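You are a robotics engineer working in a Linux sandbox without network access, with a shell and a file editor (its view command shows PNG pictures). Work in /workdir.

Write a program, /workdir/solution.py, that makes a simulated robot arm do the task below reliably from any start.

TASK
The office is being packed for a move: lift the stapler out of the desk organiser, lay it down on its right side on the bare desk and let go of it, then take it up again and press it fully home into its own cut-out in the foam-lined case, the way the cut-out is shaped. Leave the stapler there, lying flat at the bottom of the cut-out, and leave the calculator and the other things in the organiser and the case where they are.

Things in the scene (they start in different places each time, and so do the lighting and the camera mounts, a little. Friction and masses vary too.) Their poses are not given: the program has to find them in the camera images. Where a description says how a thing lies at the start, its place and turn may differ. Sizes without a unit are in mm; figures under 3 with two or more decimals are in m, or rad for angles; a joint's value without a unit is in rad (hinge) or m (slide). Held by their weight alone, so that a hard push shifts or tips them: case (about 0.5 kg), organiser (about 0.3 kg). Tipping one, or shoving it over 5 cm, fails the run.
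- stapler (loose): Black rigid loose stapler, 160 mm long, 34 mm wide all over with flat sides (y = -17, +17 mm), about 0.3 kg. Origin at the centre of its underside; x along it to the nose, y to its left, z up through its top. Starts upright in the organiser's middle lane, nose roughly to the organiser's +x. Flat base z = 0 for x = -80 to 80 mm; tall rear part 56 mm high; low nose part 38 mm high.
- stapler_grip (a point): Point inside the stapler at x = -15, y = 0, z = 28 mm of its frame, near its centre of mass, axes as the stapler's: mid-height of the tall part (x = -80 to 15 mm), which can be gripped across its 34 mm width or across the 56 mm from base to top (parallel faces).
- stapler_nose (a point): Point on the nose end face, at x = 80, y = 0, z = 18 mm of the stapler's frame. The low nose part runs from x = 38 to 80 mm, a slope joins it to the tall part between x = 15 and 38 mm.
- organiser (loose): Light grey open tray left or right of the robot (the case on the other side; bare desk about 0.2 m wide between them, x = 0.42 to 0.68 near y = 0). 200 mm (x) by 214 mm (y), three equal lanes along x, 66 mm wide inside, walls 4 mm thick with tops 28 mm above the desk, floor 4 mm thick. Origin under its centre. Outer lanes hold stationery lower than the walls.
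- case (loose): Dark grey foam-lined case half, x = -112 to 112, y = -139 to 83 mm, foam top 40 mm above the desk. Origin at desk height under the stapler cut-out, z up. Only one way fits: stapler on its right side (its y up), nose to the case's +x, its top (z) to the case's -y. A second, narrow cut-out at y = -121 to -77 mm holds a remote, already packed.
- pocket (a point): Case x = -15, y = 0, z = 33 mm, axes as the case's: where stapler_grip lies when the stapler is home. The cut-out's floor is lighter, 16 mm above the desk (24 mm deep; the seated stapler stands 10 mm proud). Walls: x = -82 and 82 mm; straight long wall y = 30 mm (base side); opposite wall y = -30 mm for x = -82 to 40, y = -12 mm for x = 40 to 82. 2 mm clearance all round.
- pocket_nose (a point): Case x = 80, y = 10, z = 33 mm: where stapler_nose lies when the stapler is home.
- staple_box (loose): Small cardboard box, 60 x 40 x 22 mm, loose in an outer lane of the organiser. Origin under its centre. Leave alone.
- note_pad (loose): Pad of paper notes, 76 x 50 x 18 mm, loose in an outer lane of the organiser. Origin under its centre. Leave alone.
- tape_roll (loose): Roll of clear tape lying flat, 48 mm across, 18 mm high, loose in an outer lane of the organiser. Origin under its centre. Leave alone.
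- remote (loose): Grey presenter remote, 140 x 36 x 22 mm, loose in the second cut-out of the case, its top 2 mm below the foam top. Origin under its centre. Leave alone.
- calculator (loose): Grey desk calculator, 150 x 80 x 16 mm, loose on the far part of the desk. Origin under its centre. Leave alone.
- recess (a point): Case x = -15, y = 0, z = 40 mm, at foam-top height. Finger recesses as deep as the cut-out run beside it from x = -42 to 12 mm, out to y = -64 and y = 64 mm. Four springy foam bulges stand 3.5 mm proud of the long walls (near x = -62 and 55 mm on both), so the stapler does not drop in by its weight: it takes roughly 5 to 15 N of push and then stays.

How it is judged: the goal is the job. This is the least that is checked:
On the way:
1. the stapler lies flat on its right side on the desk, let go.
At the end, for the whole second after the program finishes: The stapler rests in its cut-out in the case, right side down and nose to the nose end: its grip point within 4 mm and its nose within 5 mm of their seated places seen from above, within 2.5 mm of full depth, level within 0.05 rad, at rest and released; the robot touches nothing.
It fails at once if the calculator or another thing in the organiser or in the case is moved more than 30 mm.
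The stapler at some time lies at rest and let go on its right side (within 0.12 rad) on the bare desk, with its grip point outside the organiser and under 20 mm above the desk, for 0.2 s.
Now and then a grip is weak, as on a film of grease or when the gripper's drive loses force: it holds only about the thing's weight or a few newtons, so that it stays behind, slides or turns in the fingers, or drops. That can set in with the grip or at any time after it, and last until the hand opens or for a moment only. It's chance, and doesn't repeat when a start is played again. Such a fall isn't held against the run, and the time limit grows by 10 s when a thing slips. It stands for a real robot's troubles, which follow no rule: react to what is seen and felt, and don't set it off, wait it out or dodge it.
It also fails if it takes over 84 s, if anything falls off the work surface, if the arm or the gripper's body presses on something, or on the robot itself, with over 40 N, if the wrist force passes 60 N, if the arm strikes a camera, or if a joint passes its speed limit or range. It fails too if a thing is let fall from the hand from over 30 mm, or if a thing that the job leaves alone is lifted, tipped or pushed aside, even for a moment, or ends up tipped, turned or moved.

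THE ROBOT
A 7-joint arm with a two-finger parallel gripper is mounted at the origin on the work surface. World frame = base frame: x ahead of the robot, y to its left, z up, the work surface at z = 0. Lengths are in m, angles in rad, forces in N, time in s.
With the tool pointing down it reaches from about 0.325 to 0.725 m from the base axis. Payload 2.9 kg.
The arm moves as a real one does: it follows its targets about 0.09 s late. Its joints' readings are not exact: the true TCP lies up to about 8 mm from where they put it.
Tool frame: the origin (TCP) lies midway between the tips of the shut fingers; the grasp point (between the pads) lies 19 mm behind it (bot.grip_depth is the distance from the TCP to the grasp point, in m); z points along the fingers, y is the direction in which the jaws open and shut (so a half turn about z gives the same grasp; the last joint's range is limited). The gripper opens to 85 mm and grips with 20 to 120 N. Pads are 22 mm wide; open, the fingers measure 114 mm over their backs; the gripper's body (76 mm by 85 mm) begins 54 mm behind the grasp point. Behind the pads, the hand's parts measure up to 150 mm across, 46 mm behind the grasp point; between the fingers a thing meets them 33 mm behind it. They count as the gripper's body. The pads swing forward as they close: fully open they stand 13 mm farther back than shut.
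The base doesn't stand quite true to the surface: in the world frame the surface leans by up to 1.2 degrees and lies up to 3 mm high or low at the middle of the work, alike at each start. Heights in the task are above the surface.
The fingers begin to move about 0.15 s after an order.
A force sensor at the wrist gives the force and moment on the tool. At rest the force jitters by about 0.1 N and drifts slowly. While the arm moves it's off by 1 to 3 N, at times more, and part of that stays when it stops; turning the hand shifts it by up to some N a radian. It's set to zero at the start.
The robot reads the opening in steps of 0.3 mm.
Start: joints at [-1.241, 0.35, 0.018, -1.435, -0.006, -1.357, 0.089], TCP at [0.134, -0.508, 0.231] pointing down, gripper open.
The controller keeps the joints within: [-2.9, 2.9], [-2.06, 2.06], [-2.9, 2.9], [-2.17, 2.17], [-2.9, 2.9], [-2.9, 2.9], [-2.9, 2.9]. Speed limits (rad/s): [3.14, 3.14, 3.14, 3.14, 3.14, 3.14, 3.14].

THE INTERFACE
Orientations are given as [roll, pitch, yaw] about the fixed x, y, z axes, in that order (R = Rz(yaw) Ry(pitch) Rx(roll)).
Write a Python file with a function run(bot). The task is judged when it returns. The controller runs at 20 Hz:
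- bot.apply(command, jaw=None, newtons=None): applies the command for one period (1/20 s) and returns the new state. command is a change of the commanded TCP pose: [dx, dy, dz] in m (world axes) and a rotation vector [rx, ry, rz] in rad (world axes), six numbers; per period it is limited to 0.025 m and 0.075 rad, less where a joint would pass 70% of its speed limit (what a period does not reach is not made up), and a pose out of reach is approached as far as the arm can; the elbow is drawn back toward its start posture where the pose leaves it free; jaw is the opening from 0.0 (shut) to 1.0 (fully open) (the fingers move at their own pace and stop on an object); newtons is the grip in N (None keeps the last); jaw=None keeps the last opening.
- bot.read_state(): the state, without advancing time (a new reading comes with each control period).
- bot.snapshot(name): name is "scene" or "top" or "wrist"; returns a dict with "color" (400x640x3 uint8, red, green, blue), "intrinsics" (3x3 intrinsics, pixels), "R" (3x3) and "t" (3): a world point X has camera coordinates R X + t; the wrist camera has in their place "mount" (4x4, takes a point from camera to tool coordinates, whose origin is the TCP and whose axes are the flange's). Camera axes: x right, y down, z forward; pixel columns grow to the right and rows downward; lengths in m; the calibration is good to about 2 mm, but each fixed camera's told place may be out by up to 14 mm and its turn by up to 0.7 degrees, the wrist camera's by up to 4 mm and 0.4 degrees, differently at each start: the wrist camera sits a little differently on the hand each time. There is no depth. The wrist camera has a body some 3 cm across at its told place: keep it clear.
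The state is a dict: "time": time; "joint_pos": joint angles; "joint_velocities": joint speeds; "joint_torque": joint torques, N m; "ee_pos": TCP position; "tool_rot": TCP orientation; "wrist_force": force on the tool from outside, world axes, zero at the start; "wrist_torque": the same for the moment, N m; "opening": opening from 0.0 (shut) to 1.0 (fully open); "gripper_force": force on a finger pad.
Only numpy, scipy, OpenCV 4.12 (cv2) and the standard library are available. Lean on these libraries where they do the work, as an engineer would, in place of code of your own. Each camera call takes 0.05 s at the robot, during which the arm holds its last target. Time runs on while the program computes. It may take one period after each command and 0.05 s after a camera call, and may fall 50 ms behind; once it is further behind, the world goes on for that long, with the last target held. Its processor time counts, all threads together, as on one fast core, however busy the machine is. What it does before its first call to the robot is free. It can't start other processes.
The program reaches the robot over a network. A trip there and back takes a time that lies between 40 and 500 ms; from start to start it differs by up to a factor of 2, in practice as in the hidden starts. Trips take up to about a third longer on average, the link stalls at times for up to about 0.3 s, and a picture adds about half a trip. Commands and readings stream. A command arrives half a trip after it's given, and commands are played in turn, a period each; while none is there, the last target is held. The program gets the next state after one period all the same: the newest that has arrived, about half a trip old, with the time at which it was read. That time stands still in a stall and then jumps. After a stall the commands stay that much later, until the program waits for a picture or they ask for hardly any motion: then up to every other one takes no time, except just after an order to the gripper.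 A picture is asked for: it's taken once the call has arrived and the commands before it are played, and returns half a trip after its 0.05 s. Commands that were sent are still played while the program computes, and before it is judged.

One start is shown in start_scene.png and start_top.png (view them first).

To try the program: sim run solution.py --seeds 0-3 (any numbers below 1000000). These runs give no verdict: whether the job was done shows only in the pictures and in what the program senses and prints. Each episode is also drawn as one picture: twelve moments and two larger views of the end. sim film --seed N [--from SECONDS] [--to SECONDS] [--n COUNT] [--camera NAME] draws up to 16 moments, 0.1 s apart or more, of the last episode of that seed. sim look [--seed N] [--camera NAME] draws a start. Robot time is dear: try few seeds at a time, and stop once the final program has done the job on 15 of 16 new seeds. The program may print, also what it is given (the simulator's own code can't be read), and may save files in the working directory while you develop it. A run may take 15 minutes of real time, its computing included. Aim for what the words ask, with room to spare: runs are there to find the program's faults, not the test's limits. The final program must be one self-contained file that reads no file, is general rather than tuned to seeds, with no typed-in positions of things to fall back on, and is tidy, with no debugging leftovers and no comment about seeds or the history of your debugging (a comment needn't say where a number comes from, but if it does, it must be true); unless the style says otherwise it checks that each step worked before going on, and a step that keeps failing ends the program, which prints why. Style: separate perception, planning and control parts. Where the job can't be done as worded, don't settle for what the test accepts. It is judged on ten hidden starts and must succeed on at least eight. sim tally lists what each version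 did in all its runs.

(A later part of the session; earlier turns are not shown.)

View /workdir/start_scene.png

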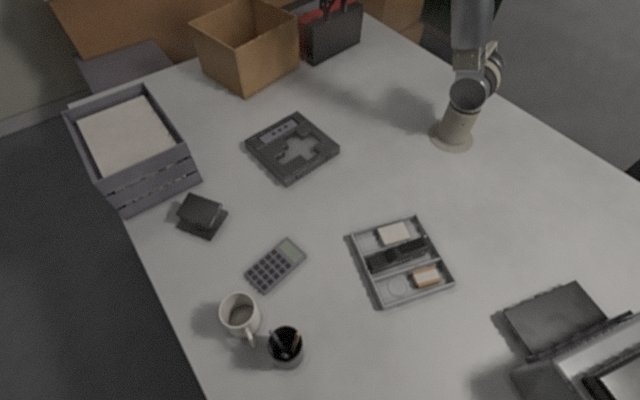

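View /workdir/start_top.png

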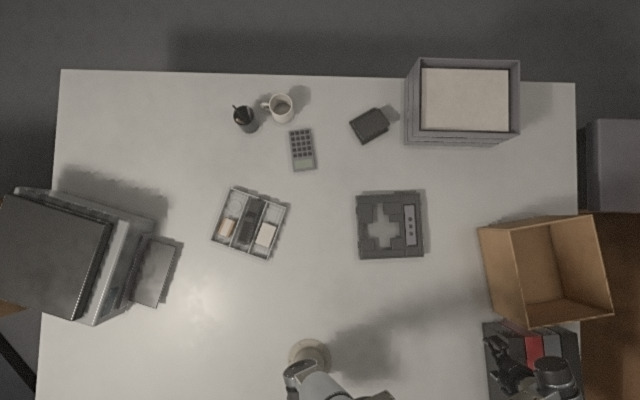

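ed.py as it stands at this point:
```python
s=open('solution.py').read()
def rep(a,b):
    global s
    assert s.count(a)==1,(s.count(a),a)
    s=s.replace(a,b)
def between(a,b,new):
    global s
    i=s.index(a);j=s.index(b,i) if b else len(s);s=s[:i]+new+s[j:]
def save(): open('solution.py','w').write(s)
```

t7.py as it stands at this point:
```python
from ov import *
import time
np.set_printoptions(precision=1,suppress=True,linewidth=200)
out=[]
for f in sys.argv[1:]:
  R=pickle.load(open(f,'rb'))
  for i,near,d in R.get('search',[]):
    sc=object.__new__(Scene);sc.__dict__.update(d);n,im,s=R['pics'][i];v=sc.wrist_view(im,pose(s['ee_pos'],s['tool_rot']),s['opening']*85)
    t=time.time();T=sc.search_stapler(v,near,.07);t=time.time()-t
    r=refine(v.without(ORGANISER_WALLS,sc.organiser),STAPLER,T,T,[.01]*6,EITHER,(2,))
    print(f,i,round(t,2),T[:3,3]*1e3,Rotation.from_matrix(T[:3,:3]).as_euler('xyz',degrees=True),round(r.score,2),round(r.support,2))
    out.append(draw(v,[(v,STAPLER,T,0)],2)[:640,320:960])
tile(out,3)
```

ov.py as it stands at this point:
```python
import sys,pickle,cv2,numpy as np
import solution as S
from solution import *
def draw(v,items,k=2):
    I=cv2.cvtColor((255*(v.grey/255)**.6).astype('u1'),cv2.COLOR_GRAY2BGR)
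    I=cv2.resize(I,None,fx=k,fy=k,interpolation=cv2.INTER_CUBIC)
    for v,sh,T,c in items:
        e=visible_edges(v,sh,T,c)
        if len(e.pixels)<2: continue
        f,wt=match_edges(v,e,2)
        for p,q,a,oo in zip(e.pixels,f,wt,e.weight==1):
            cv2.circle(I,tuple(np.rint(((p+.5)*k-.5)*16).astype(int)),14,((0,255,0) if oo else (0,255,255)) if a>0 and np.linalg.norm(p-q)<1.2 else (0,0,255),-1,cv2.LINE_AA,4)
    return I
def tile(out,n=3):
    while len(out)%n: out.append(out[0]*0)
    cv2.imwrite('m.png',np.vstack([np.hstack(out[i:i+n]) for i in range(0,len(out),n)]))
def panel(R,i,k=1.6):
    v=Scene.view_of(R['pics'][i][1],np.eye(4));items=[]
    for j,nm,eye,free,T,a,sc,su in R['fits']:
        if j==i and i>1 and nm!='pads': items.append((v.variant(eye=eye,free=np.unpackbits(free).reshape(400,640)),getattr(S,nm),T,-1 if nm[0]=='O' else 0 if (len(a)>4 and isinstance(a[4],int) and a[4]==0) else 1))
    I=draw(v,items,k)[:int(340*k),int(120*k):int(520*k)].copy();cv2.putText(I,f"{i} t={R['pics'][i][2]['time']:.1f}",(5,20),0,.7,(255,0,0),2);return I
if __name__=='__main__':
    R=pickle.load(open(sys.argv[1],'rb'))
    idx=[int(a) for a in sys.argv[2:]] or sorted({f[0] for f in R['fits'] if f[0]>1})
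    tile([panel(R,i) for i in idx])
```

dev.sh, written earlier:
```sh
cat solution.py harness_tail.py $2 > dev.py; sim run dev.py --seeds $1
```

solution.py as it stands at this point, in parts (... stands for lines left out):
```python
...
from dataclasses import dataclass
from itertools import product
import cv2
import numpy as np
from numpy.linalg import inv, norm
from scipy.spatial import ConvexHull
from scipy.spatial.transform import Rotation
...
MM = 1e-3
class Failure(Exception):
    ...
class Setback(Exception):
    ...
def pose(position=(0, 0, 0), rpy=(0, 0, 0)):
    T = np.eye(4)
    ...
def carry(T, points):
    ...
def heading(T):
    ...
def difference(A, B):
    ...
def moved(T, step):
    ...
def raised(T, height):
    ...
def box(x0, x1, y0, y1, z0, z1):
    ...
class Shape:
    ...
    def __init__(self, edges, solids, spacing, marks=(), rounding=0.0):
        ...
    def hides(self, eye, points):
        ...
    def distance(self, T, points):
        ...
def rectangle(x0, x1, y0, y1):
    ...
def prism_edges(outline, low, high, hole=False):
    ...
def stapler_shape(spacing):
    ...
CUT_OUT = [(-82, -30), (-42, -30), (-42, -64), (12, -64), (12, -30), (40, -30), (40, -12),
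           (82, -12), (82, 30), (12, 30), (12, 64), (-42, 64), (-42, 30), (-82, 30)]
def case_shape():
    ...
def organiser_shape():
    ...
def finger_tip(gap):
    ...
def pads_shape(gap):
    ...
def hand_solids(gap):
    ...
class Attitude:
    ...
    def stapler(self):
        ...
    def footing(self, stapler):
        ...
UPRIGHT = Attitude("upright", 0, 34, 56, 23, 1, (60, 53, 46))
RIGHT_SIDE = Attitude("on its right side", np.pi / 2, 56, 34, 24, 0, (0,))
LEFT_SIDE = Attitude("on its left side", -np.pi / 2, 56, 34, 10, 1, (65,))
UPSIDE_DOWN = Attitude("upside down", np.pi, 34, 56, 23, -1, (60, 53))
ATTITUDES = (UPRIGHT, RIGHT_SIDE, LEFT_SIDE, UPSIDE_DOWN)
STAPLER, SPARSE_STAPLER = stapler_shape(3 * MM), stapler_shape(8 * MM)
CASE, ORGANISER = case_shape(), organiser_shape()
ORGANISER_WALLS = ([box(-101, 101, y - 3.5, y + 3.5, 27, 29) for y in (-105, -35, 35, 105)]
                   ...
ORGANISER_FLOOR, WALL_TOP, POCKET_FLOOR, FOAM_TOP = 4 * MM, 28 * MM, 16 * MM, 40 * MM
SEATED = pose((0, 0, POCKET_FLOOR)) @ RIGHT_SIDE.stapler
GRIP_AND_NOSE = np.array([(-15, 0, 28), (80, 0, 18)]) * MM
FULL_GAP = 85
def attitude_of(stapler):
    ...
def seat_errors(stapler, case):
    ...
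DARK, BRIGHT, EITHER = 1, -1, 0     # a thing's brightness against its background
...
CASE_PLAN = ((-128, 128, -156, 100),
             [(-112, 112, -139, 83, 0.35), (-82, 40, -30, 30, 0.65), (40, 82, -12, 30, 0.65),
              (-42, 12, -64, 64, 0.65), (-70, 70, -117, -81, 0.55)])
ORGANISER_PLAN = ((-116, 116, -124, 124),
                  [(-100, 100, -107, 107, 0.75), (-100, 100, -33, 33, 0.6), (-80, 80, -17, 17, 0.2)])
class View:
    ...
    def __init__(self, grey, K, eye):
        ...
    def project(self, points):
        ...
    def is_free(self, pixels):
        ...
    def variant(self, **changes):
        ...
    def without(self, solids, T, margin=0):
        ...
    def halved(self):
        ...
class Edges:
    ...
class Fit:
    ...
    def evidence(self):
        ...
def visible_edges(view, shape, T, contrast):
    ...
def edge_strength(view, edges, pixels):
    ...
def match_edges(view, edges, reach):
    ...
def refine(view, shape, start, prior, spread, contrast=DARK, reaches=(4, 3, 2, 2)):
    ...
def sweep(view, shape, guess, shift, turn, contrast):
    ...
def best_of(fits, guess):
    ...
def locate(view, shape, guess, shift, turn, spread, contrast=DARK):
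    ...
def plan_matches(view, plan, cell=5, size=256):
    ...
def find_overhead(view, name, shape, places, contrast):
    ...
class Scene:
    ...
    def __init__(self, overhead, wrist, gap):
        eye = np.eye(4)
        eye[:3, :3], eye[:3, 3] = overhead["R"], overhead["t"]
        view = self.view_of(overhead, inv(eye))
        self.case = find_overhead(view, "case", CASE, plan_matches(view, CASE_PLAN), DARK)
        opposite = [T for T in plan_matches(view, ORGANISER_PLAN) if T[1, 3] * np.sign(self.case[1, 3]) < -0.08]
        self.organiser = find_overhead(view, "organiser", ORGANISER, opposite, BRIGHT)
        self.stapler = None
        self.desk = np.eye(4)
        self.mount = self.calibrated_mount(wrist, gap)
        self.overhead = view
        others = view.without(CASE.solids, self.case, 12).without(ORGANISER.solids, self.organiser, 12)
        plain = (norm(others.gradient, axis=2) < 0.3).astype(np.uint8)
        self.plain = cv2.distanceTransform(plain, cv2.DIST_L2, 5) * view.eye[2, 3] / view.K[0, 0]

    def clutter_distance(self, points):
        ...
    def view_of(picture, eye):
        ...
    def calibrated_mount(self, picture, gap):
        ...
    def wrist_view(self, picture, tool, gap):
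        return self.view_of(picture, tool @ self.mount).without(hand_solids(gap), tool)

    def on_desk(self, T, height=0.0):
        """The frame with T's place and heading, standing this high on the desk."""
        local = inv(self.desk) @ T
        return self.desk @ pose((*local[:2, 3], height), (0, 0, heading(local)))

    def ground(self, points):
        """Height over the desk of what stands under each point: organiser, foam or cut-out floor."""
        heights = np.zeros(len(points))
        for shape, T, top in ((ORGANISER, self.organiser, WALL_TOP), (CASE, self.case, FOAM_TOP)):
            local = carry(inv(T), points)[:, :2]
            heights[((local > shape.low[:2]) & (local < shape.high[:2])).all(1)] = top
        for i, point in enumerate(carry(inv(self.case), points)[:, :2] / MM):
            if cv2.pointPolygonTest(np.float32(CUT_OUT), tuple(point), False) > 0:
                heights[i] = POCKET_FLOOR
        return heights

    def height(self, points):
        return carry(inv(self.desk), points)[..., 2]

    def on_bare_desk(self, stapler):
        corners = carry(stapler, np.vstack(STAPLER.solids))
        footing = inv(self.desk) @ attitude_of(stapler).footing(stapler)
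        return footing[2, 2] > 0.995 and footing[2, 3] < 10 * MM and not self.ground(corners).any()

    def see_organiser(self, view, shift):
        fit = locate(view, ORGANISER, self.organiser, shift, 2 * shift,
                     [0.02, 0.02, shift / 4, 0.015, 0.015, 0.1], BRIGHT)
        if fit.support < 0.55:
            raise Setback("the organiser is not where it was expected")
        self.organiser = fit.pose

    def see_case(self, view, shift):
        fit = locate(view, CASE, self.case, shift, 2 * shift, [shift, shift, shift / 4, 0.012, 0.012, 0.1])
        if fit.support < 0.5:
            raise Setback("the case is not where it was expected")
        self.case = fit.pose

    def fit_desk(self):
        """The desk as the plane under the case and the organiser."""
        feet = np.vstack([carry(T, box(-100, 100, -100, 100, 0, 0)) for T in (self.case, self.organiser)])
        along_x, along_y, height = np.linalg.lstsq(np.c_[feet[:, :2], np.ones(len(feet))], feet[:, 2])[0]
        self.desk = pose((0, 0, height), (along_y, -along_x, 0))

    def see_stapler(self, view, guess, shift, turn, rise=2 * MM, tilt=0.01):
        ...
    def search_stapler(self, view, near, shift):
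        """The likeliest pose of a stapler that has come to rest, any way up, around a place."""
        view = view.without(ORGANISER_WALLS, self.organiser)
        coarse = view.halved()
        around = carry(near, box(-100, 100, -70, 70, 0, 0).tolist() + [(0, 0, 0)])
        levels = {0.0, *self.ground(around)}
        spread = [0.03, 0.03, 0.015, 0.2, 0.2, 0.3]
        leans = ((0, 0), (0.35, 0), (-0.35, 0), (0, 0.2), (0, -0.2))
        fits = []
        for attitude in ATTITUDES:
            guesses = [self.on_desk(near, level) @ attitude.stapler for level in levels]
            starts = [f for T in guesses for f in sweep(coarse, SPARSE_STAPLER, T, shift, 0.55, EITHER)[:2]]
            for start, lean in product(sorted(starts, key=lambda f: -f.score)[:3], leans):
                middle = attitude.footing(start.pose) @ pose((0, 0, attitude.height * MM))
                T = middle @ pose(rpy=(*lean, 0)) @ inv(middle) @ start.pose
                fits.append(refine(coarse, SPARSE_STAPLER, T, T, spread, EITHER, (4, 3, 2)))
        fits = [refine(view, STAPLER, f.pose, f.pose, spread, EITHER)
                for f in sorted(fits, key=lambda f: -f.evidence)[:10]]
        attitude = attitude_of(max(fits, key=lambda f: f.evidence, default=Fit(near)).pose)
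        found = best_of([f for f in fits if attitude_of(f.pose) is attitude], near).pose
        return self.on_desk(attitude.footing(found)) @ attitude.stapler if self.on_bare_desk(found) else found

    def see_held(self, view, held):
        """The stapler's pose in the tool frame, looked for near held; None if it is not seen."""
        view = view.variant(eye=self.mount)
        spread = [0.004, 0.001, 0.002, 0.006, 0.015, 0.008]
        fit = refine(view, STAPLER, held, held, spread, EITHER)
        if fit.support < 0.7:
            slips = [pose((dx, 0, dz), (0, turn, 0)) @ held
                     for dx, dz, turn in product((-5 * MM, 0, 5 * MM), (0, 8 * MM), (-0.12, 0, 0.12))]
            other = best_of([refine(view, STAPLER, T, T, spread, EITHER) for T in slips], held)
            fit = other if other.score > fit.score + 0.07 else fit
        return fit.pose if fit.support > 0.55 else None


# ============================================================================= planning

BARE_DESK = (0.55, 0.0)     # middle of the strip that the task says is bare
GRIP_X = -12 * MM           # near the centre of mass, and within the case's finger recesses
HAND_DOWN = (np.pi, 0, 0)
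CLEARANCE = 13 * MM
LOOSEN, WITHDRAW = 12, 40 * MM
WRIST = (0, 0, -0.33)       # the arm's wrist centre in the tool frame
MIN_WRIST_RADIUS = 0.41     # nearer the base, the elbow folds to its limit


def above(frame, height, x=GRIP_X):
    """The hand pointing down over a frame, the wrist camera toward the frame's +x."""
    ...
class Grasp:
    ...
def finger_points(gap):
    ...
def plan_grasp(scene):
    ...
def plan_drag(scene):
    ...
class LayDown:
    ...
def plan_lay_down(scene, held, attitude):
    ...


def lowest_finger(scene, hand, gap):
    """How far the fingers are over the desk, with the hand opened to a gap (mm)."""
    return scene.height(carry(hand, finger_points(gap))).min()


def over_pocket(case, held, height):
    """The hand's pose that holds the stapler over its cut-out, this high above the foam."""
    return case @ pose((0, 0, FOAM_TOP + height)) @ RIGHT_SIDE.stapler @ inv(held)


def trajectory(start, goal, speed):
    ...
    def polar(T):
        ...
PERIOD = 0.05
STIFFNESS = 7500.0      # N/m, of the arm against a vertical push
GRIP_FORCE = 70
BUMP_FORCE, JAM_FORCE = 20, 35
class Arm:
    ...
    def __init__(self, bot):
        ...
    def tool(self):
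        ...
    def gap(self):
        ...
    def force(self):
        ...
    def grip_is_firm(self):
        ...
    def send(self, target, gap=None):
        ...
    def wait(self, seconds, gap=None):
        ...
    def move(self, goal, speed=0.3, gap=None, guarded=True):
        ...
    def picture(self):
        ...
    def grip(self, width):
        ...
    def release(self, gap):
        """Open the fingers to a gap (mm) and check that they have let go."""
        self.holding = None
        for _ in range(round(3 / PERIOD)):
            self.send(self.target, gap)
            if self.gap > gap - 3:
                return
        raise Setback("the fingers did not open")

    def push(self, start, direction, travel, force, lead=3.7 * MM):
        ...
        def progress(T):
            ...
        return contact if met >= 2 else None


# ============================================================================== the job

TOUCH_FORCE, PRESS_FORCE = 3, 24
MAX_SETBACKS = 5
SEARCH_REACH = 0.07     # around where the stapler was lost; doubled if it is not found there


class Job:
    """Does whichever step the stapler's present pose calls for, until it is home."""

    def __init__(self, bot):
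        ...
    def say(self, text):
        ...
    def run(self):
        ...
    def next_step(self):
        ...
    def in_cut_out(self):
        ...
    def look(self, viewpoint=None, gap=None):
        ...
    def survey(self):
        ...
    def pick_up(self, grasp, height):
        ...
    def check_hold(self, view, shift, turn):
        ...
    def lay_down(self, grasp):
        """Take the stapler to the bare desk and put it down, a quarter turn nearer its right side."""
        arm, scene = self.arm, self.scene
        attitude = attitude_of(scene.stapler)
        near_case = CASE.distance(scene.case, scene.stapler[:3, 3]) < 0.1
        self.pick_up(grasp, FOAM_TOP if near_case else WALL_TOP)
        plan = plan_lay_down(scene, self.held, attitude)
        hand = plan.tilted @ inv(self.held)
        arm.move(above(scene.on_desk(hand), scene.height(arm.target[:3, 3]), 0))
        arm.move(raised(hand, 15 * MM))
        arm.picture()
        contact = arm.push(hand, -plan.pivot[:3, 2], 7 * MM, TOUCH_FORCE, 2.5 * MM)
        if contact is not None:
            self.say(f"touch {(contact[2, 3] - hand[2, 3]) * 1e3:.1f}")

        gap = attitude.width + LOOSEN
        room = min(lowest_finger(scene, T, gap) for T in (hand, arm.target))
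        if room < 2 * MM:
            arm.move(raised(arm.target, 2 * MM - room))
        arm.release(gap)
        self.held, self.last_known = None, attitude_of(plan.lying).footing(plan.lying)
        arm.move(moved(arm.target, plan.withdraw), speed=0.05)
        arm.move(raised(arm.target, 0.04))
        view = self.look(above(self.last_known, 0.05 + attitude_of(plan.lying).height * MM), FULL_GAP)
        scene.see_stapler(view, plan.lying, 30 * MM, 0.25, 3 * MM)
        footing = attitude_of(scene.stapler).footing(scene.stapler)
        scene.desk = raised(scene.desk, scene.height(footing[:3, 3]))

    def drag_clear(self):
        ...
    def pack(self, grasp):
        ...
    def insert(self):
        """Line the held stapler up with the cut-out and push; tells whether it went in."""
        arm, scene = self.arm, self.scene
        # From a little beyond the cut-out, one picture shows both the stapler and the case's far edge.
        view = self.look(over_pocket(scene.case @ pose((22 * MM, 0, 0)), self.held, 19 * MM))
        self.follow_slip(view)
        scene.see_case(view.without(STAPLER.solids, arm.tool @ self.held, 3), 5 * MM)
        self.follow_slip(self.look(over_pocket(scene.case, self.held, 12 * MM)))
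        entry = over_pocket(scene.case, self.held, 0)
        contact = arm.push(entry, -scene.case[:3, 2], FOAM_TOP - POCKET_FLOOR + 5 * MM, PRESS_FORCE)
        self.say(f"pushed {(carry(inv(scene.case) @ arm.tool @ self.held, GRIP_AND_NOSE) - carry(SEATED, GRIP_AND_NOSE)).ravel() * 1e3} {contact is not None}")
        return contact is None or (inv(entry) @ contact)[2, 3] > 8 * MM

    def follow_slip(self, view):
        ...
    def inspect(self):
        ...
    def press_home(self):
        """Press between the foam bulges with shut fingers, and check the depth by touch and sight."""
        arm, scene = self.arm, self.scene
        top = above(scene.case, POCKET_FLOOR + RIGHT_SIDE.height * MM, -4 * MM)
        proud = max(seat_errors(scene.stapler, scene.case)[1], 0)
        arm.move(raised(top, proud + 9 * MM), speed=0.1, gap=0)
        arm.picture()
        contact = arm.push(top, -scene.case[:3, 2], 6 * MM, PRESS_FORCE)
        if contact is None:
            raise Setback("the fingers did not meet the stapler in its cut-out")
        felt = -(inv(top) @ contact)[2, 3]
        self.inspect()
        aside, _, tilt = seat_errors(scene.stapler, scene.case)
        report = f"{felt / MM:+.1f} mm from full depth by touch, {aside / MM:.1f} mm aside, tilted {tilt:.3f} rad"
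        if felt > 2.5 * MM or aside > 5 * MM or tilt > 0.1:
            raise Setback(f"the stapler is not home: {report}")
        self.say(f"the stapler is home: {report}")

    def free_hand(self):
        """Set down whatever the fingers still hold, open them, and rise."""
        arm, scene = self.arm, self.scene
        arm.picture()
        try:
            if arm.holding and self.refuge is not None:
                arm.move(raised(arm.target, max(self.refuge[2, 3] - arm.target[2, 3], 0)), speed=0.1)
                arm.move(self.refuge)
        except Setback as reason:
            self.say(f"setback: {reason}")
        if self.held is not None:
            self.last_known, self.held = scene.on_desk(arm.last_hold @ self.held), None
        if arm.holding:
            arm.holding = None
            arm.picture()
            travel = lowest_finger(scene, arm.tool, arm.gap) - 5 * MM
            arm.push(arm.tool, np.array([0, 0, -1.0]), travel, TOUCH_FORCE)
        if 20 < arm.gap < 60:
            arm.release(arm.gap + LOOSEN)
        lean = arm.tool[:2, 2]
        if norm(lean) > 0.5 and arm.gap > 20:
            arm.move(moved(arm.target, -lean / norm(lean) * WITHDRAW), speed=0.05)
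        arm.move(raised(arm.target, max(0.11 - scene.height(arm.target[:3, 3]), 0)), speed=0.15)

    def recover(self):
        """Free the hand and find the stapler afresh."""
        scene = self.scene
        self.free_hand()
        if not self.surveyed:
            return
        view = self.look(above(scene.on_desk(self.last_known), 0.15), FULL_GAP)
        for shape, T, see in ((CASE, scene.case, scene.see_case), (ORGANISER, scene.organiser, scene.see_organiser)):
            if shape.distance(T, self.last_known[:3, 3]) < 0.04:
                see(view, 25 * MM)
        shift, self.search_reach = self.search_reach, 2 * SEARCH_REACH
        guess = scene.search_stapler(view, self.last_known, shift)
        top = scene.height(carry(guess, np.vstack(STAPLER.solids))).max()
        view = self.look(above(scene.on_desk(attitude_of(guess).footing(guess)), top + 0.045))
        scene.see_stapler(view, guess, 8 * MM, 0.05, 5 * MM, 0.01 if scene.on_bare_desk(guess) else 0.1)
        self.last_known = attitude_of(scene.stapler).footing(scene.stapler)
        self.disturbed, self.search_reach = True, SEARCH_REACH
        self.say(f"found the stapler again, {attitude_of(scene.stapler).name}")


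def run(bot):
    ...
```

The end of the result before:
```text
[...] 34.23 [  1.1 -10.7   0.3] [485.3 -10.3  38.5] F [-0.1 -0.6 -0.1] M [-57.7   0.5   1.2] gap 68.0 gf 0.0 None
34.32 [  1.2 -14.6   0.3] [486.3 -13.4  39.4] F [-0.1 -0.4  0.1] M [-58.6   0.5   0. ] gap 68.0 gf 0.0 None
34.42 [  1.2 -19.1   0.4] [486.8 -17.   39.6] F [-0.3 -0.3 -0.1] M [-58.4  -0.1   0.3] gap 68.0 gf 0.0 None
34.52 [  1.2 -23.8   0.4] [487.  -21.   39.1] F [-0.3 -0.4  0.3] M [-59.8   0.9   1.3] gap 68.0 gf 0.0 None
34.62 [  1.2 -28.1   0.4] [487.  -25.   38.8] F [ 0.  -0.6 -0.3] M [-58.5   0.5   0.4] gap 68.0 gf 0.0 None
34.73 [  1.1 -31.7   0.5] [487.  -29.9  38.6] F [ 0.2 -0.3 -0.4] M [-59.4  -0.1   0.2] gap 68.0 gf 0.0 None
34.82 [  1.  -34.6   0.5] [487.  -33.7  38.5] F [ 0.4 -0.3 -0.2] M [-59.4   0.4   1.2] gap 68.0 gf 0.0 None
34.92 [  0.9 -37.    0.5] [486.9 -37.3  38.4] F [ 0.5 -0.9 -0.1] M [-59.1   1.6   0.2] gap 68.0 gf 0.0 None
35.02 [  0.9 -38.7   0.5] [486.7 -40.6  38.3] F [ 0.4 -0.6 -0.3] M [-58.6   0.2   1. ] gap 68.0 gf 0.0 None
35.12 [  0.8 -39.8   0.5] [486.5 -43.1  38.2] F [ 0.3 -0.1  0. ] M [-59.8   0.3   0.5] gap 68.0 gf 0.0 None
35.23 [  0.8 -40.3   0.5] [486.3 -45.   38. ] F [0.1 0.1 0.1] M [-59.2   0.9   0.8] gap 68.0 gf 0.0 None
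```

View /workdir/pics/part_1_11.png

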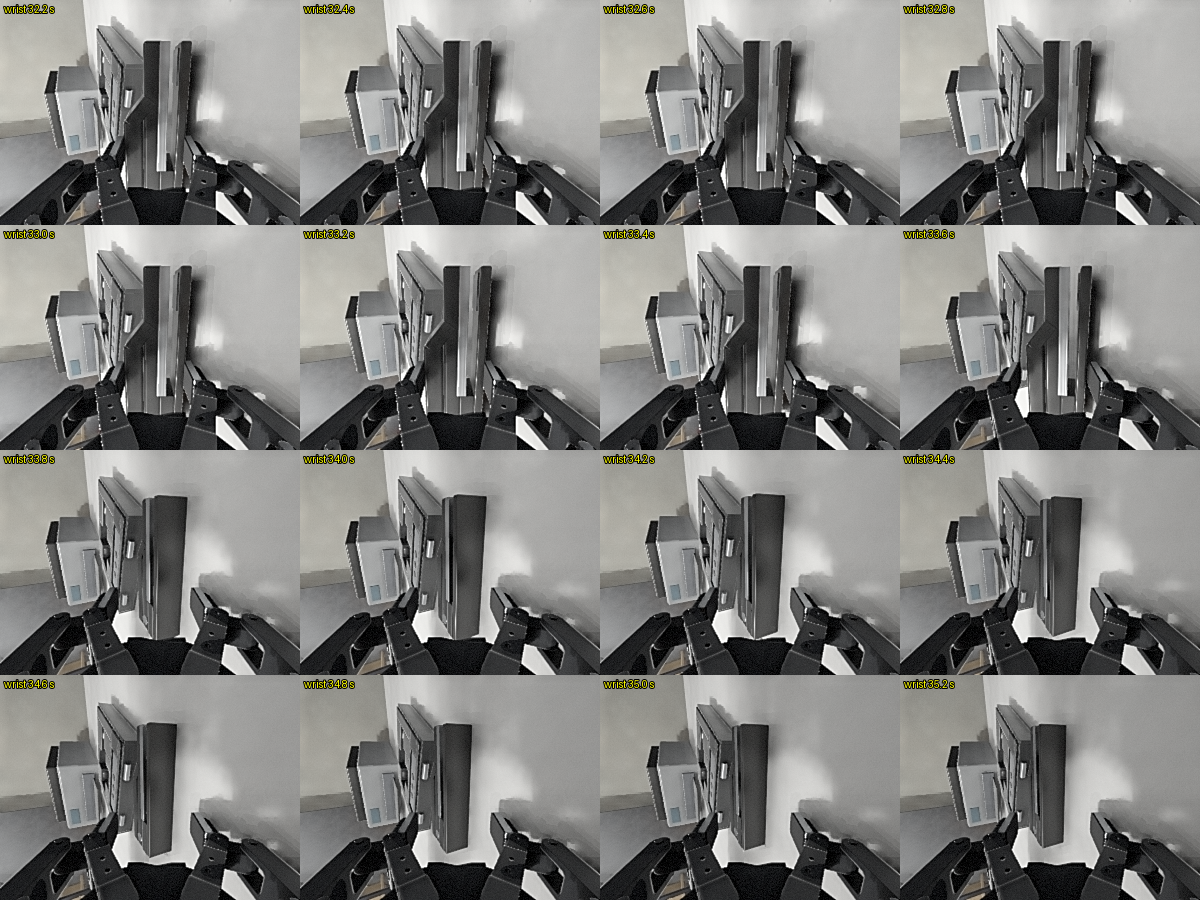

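```bash
cd /workdir; python3 - <<'E'
from ed import *
between("        gap = attitude.width + LOOSEN\n","        arm.move(raised(arm.target, 0.04))",'''        gap, rise = plan_release(scene, hand, arm.gap)
        arm.release(gap)
        self.held, self.last_known = None, attitude_of(plan.lying).footing(plan.lying)
        arm.move(raised(moved(arm.target, plan.withdraw), rise), speed=0.05)
''')
rep('''def over_pocket''','''def plan_release(scene, hand, gap):
    """The gap (mm) that lets go without the lower finger meeting the desk, and the rise to leave with."""
    for loosen in (LOOSEN, 9, 5):
        room = lowest_finger(scene, hand, gap + loosen)
        if room > 2 * MM:
            break
    return gap + loosen, max(3 * MM - room, 0)


def over_pocket''')
rep("LOOSEN, WITHDRAW = 12,","LOOSEN, WITHDRAW = 13,")
rep("            if self.gap > gap - 3:","            if self.gap > gap - 2:")
rep("SEARCH_REACH = 0.07 ","SEARCH_REACH = 0.09 ")
rep("self.search_reach, 2 * SEARCH_REACH","self.search_reach, 1.6 * SEARCH_REACH")
rep("doubled if it","wider if it")
rep('''            self.last_known, self.held = scene.on_desk(arm.last_hold @ self.held), None
''','''            # A dropped stapler flies on: look between where it was last felt and where the hand stopped.
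            onward = difference(arm.tool, arm.last_hold)[:3] / 2
            self.last_known, self.held = scene.on_desk(moved(arm.last_hold @ self.held, onward)), None
''')
rep('''        if contact is not None:
            self.say(f"touch {(contact[2, 3] - hand[2, 3]) * 1e3:.1f}")
''','''        if contact is None:
            raise Setback("the stapler's edge did not meet the desk")
        self.say(f"touch {(contact[2, 3] - hand[2, 3]) * 1e3:.1f}")
''')
save()
E
sh dev.sh 11 h3.py; sh dev.sh 14,15 h4.py
```

```text
seed 11: stopped at 84.00 s: out of time (84.0 s, 2.03 s of it while the program computed)
  peaks (forces smoothed over 0.04 s; joint_speed as a share of its limit): {'wrist_N': 52.51, 'joint_speed': 0.34}
  printed:
          [3 t=4.7] locate CASE [514.5 245.9  -5.7  -0.1   0.5 -23.9] 0.77 0.82
          [4 t=7.7] locate ORGANISER [ 395.7 -371.5    1.4   -0.5    0.7  -20.9] 0.84 0.98
          [5 t=9.3] locate ORGANISER [ 396.  -371.9    1.6   -0.6    0.9  -20.9] 0.80 0.94
          [5 t=9.3] locate STAPLER [ 396.9 -375.1    5.4   -0.6    0.9  -18.8] 0.78 0.86
          [6 t=13.2] held [ 0.2  0.1  0.2 -0.3 -0.7  3.7] 0.81 0.88
    INJECT 16.25 [487.  -19.5  67.8]
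     17.0 s  setback: the stapler slipped out of the fingers
          search [499.7  -9.   -3.2  -0.5   0.8  -0.7] [500.2 -19.9  42.8 176.4  11.9   2.2]
          [10 t=23.5] locate STAPLER [501.2 -18.   44.5 178.3  11.3   2.3] 0.90 0.97
     23.6 s  found the stapler again, upside down
          [11 t=30.7] held [ 0.7 -0.3  0.2  0.1 -1.3  1.2] 0.86 0.81
     36.1 s  touch 1.5
          [13 t=41.3] locate STAPLER [496.6 -82.6  13.9  89.5   1.   10.3] 0.65 0.58
     41.3 s  setback: the stapler is not where it was expected
          search [ 499.9 -122.    -2.2   -0.5    0.9   -0. ] [ 506.4 -139.4   14.8  -90.3    0.9   10.8]
          [16 t=46.2] locate STAPLER [ 506.7 -137.8   14.8  -90.2    1.2   10.7] 0.87 0.96
     46.2 s  found the stapler again, on its left side
          [17 t=50.9] held [ 2.3  0.1  1.1  0.5 -3.2 -4. ] 0.83 0.90
     56.4 s  touch 2.1
          [19 t=61.6] locate STAPLER [496.4 -18.7  -3.6  -0.5   1.   -0.1] 0.90 1.00
          [20 t=65.3] held [ 1.4 -0.1 -0.3 -0.2 -3.8 -0.4] 0.87 0.87
     70.2 s  touch 2.3
          [22 t=75.3] locate STAPLER [496.6  -2.4  13.9  89.6   1.1  -0.3] 0.87 0.97
     75.4 s  the stapler lies on its right side on the bare desk, let go
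          [23 t=79.6] held [ 1.1 -0.1 -0.7  0.4  2.1  0. ] 0.84 0.84
          [24 t=82.0] held [-0.3  0.1 -0.7  0.8  2.8 -1.5] 0.75 0.94
          [24 t=82.0] locate CASE [514.5 246.6  -5.2  -0.    1.  -23.7] 0.78 0.92
          [25 t=83.7] held [-0.3  0.1 -1.7  0.7  4.1 -0.3] 0.77 0.88
    data/r_266810.pk
seed 11 drawn, picture: /workdir/pics/film_29_11.png
1 run
seed 14: ran (71.04 s, 2.23 s of it while the program computed)
  peaks (forces smoothed over 0.04 s; joint_speed as a share of its limit): {'wrist_N': 28.3, 'joint_speed': 0.44}
  printed:
          [3 t=4.1] locate CASE [ 518.9 -287.2   -3.3    0.8    0.4   19.1] 0.73 0.82
          [4 t=6.8] locate ORGANISER [513.7 185.8  -1.6  -0.1   0.2  19.1] 0.80 0.91
          [5 t=8.0] locate ORGANISER [513.6 185.8  -1.7   0.1   0.6  19. ] 0.76 0.92
          [5 t=8.0] locate STAPLER [513.5 189.4   1.3   0.    0.6  20.5] 0.65 0.96
          [6 t=11.4] held [ 1.8  0.4  0.3  1.  -2.4 -0.6] 0.60 0.79
     17.8 s  touch 1.6
          [8 t=23.3] locate STAPLER [407.7 -14.5  16.6  90.    0.8 -17. ] 0.82 0.92
     23.4 s  the stapler lies on its right side on the bare desk, let go
          [9 t=27.1] held [ 0.3 -0.1 -0.3 -0.6 -0.5  2.2] 0.83 0.96
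    INJECT 27.9333 [426.7 -75.   66.2]
     28.5 s  setback: the stapler slipped out of the fingers
          search [ 502.5 -153.6   -1.9    0.2    0.6   -1.5] [ 498.7 -133.8   15.2   90.2    0.6   -1.4]
          [13 t=34.7] locate STAPLER [ 497.9 -133.4   14.    90.2    0.6   -1.3] 0.78 0.92
     34.8 s  found the stapler again, on its right side
          [14 t=40.5] held [ 1.4 -0.3 -1.2  0.1  2.  -2.4] 0.69 0.81
     44.9 s  touch -1.2
          [16 t=48.4] locate STAPLER [501.6 -16.4  15.3  90.2   0.8   0.2] 0.84 0.96
          [17 t=52.2] held [-0.  -0.2  0.9 -0.1 -2.8  0.3] 0.82 0.96
          [18 t=54.3] held [ 0.9 -0.1 -0.3  0.7 -2.8  1.1] 0.75 0.93
          [18 t=54.3] locate CASE [ 518.6 -288.3   -3.5    0.9    0.7   19. ] 0.77 0.90
          [19 t=55.9] held [-0.1 -0.   0.4  0.8 -0.3  0.7] 0.73 0.86
     61.1 s  pushed [ 0.6 -0.1  1.8  0.6 -0.1  1.8] True
          [20 t=63.5] locate CASE [ 518.6 -288.6   -2.9    1.3    0.7   19.1] 0.76 0.87
          [20 t=63.5] locate STAPLER [ 510.9 -261.7   32.9   91.     0.2   19. ] 0.73 0.91
     63.5 s  seen [1.1 0.8 2.2 1.1 0.7 3. ]
          [22 t=69.6] locate CASE [ 518.7 -288.4   -2.6    1.5    0.7   19.1] 0.77 0.87
          [22 t=69.6] locate STAPLER [ 510.9 -261.2   33.2   91.5    0.7   19. ] 0.72 0.89
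     69.6 s  seen [1.  1.3 2.2 1.  1.2 2.1]
     69.6 s  the stapler is home: +0.4 mm from full depth by touch, 1.6 mm aside, tilted 0.001 rad
    data/r_267577.pk
seed 15: stopped at 84.00 s: out of time (84.0 s, 3.29 s of it while the program computed)
  peaks (forces smoothed over 0.04 s; joint_speed as a share of its limit): {'wrist_N': 25.95, 'joint_speed': 0.28}
  printed:
          [3 t=4.9] locate CASE [458.4 355.9  -3.9   0.3   0.7 -23.4] 0.71 0.83
          [4 t=8.5] locate ORGANISER [ 481.2 -363.8    0.9   -0.1    0.8  -22.2] 0.80 1.00
          [5 t=10.4] locate ORGANISER [ 481.5 -363.8    0.7   -0.1    1.2  -22.1] 0.78 0.98
          [5 t=10.4] locate STAPLER [ 493.4 -363.7    3.    -0.1    1.1  -21.6] 0.82 0.99
          [6 t=14.5] held [ 0.1  0.  -0.2  0.2 -1.9 -1.8] 0.78 0.88
     21.2 s  touch 2.1
          [8 t=26.5] locate STAPLER [497.9   0.5  14.6  89.7   1.   -0.6] 0.85 0.98
     26.5 s  the stapler lies on its right side on the bare desk, let go
          [9 t=30.5] held [ 1.4 -0.  -1.   0.   1.   0. ] 0.82 0.90
    INJECT 31.3667 [501.3  21.   65.1]
     32.0 s  setback: the stapler slipped out of the fingers
          [13 t=36.0] locate CASE [457.4 365.2  -9.3   0.1   1.3 -23.2] 0.63 0.80
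          search [521.9 206.4  -3.9  -0.5   0.7  -9.1] [531.2 179.7  13.1  89.6   0.8  -7.7]
          [15 t=39.5] locate STAPLER [531.6 178.5  14.3  89.6   1.   -7.7] 0.83 0.97
     39.6 s  found the stapler again, on its right side
          [16 t=45.5] held [ 2.  -0.1  0.2  0.1 -1.3 -2.7] 0.83 0.89
          [17 t=47.5] held [-0.3  0.1 -1.   0.3 -0.4  0.3] 0.78 0.93
          [17 t=47.5] locate CASE [462.  367.7  -9.3   0.3   1.7 -23.1] 0.60 0.67
          [18 t=49.2] held [-0.3  0.2 -1.5 -0.   4.8  1.7] 0.81 0.93
     51.4 s  pushed [ 0.2 -0.  29.7  0.2 -0.2 29.7] True
     51.4 s  the stapler caught on the rim of the cut-out
          [19 t=53.8] held [-0.2  0.2 -1.5  0.3 -0.1  0.6] 0.76 0.89
          [19 t=53.8] locate CASE [461.3 366.4 -10.1   0.6   1.9 -23. ] 0.62 0.64
          [20 t=55.5] held [-0.3  0.2 -1.5 -0.1  4.1  1.9] 0.81 0.95
     57.7 s  pushed [-0.1  0.6 30.3 -0.   0.1 30.6] True
     57.7 s  the stapler caught on the rim of the cut-out
          [21 t=60.0] held [-0.3  0.2 -1.6  0.3  0.2  0.8] 0.77 0.91
          [21 t=60.0] locate CASE [460.8 364.5 -11.9   0.9   2.1 -22.9] 0.68 0.76
          [22 t=61.8] held [-0.2  0.1 -1.4 -0.   4.1  1.8] 0.81 0.97
     63.9 s  pushed [ 0.1  1.1 31.9  0.1  0.5 32.2] True
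     63.9 s  the stapler caught on the rim of the cut-out
     64.6 s  setback: the stapler would not enter its cut-out
          [25 t=76.7] locate CASE [456.  361.5  -3.6   0.6   1.8 -23.4] 0.64 0.80
          search [534.4 182.9  -4.   -0.4   0.7  -8.8] [532.5 180.4  13.1  89.6   0.8  -7.7]
          [26 t=79.7] locate STAPLER [533.4 178.6  14.1  89.6   0.9  -7.8] 0.82 0.97
     79.7 s  found the stapler again, on its right side
    data/r_267750.pk
seed 14 drawn, picture: /workdir/pics/film_31_14.png
seed 15 drawn, picture: /workdir/pics/film_31_15.png
2 run
```

```bash
cd /workdir; python3 - <<'E'
import pickle,numpy as np
S=[s for _,_,s in pickle.load(open('data/r_266810.pk','rb'))['states']]
print([(round(s['time'],2),round(np.linalg.norm(s['wrist_force']))) for s in S if np.linalg.norm(s['wrist_force'])>20])
from ed import *
between("    def see_organiser","    def fit_desk",'''    def see_tray(self, view, name, shape, last, shift, contrast):
        """Fit the case or the organiser; once measured, they can only slide and turn on the desk."""
        rest = self.first_seen.get(name)
        if rest is None:
            guess, spread = last, [0.02, 0.02, 0.008, 0.015, 0.015, 0.1]
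        else:
            guess, spread = on_plane(rest, last), [shift, shift, 0.0015, 0.004, 0.004, 0.05]
        fit = locate(view, shape, guess, shift, 2 * shift, spread, contrast)
        if fit.support < 0.55:
            raise Setback(f"the {name} is not where it was expected")
        self.first_seen.setdefault(name, fit.pose)
        return fit.pose

    def see_organiser(self, view, shift):
        self.organiser = self.see_tray(view, "organiser", ORGANISER, self.organiser, shift, BRIGHT)

    def see_case(self, view, shift):
        self.case = self.see_tray(view, "case", CASE, self.case, shift, DARK)

''')
rep("        self.stapler = None\n","        self.stapler = None\n        self.first_seen = {}\n")
between('''        """The frame with T's place and heading, standing this high on the desk."""''',"    def ground",'''        return on_plane(self.desk, T, height)

''')
rep('''def box(''','''def on_plane(plane, T, height=0.0):
    """The frame with T's place and heading, standing this high on another frame's xy plane."""
    local = inv(plane) @ T
    return plane @ pose((*local[:2, 3], height), (0, 0, heading(local)))


def box(''')
rep("arm.tool @ self.held, 3), 5 * MM)","arm.tool @ self.held, 3), 10 * MM)")
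between("        fits = [refine(view, STAPLER, f.pose, f.pose","    def see_held",'''        fits = [self.settled(view, f.pose) for f in sorted(fits, key=lambda f: -f.evidence)[:14]]
        fits = [f for f in fits if f is not None]
        attitude = attitude_of(max(fits, key=lambda f: f.evidence, default=Fit(near)).pose)
        return best_of([f for f in fits if attitude_of(f.pose) is attitude], near).pose

    def settled(self, view, stapler):
        """Refine a pose that the stapler could rest in: flat on bare desk, or borne by something."""
        attitude = attitude_of(stapler)
        if not self.ground(carry(stapler, SPARSE_STAPLER.points)).any():
            flat = self.on_desk(attitude.footing(stapler)) @ attitude.stapler
            return locate(view, STAPLER, flat, 6 * MM, 0, [0.03, 0.03, 0.003, 0.01, 0.01, 0.3], EITHER)
        fit = refine(view, STAPLER, stapler, stapler, [0.03, 0.03, 0.015, 0.2, 0.2, 0.3], EITHER)
        points = carry(fit.pose, SPARSE_STAPLER.points)
        heights = self.height(points)
        return fit if heights.min() > -8 * MM and (heights - self.ground(points)).min() < 8 * MM else None

''')
between("        for shape, T, see in","        shift, self.search_reach",'''        if CASE.distance(scene.case, self.last_known[:3, 3]) < 0.01:
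            scene.see_case(view, 25 * MM)
        if ORGANISER.distance(scene.organiser, self.last_known[:3, 3]) < 0.01:
            scene.see_organiser(view, 25 * MM)
''')
save()
E
python3 t7.py $(python3 -c "
import glob,pickle
print(*[f for f in sorted(glob.glob('data/r_*.pk')) if pickle.load(open(f,'rb')).get('search') and '261075' not in f and '264146' not in f])"); python3 -c "
import cv2;I=cv2.imread('m.png');h=I.shape[0]//640;import numpy as np
T=[cv2.resize(I[r*640:r*640+640,c*640:c*640+640],(384,384),interpolation=cv2.INTER_AREA) for r in range(h) for c in range(3)]
import ov;ov.tile(T,5)"
```

View /workdir/m.png

```text
[(17.01, 21), (17.07, 37), (17.12, 47), (17.17, 50), (17.22, 52), (17.52, 51), (17.57, 51), (17.62, 50), (17.68, 51), (17.72, 50), (17.78, 48), (17.83, 43), (17.88, 31)]
data/r_257200.pk 12 1.66 [ 393.9 -212.    52. ] [ 94.3  10.5 -12.1] 0.77 0.92
data/r_257200.pk 20 1.58 [ 399.2 -220.6   44.6] [ 81.   -1.1 -10.6] 0.74 0.91
data/r_257312.pk 10 1.64 [ 534.8 -314.5   55.8] [96.2  3.8  3.7] 0.67 0.7
data/r_257312.pk 15 1.52 [ 536.9 -311.7   56.6] [107.3  10.8   4. ] 0.73 0.89
data/r_257312.pk 23 1.38 [ 535.5 -307.2   52. ] [98.7  7.6  5.1] 0.7 0.8
data/r_259805.pk 9 0.48 [498.8   0.6  13.1] [90.3  0.9  0.6] 0.87 0.99
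data/r_259820.pk 15 0.48 [409.7  45.3  14.7] [ 89.1   0.7 -34.8] 0.89 0.97
data/r_261169.pk 8 0.87 [590.5 -79.8  12.5] [89.5  0.7 -8.3] 0.88 1.0
data/r_262081.pk 7 0.82 [504.8 159.3  13. ] [90.4  1.  15.1] 0.84 0.96
data/r_262854.pk 10 0.76 [530.  204.9   1.3] [-0.4  1.  27.5] 0.64 0.91
data/r_262854.pk 17 0.46 [379.4   0.2  17. ] [90.3  0.6  0.5] 0.83 0.94
data/r_265033.pk 11 0.53 [464.7 -22.5  14.2] [90.3  0.8 -9.7] 0.83 0.98
data/r_265033.pk 14 0.49 [464.7 -22.4  14.2] [90.3  0.8 -9.7] 0.84 0.97
data/r_265033.pk 19 0.48 [468.9 -46.8  15. ] [ 90.    0.8 -11.6] 0.81 0.91
data/r_266810.pk 8 0.5 [497.2 -20.   -3.4] [-0.4  0.9  2.4] 0.9 0.99
data/r_266810.pk 15 0.49 [ 506.6 -138.3   14. ] [-90.3   1.   10.8] 0.88 0.98
data/r_267577.pk 12 0.88 [ 499.1 -134.4   15. ] [90.2  0.7 -1.4] 0.79 0.95
data/r_267750.pk 13 0.95 [531.2 178.4  12.9] [89.8  0.8 -7.6] 0.86 0.97
data/r_267750.pk 25 0.94 [532.4 179.   13. ] [89.7  0.8 -7.7] 0.85 0.97
```

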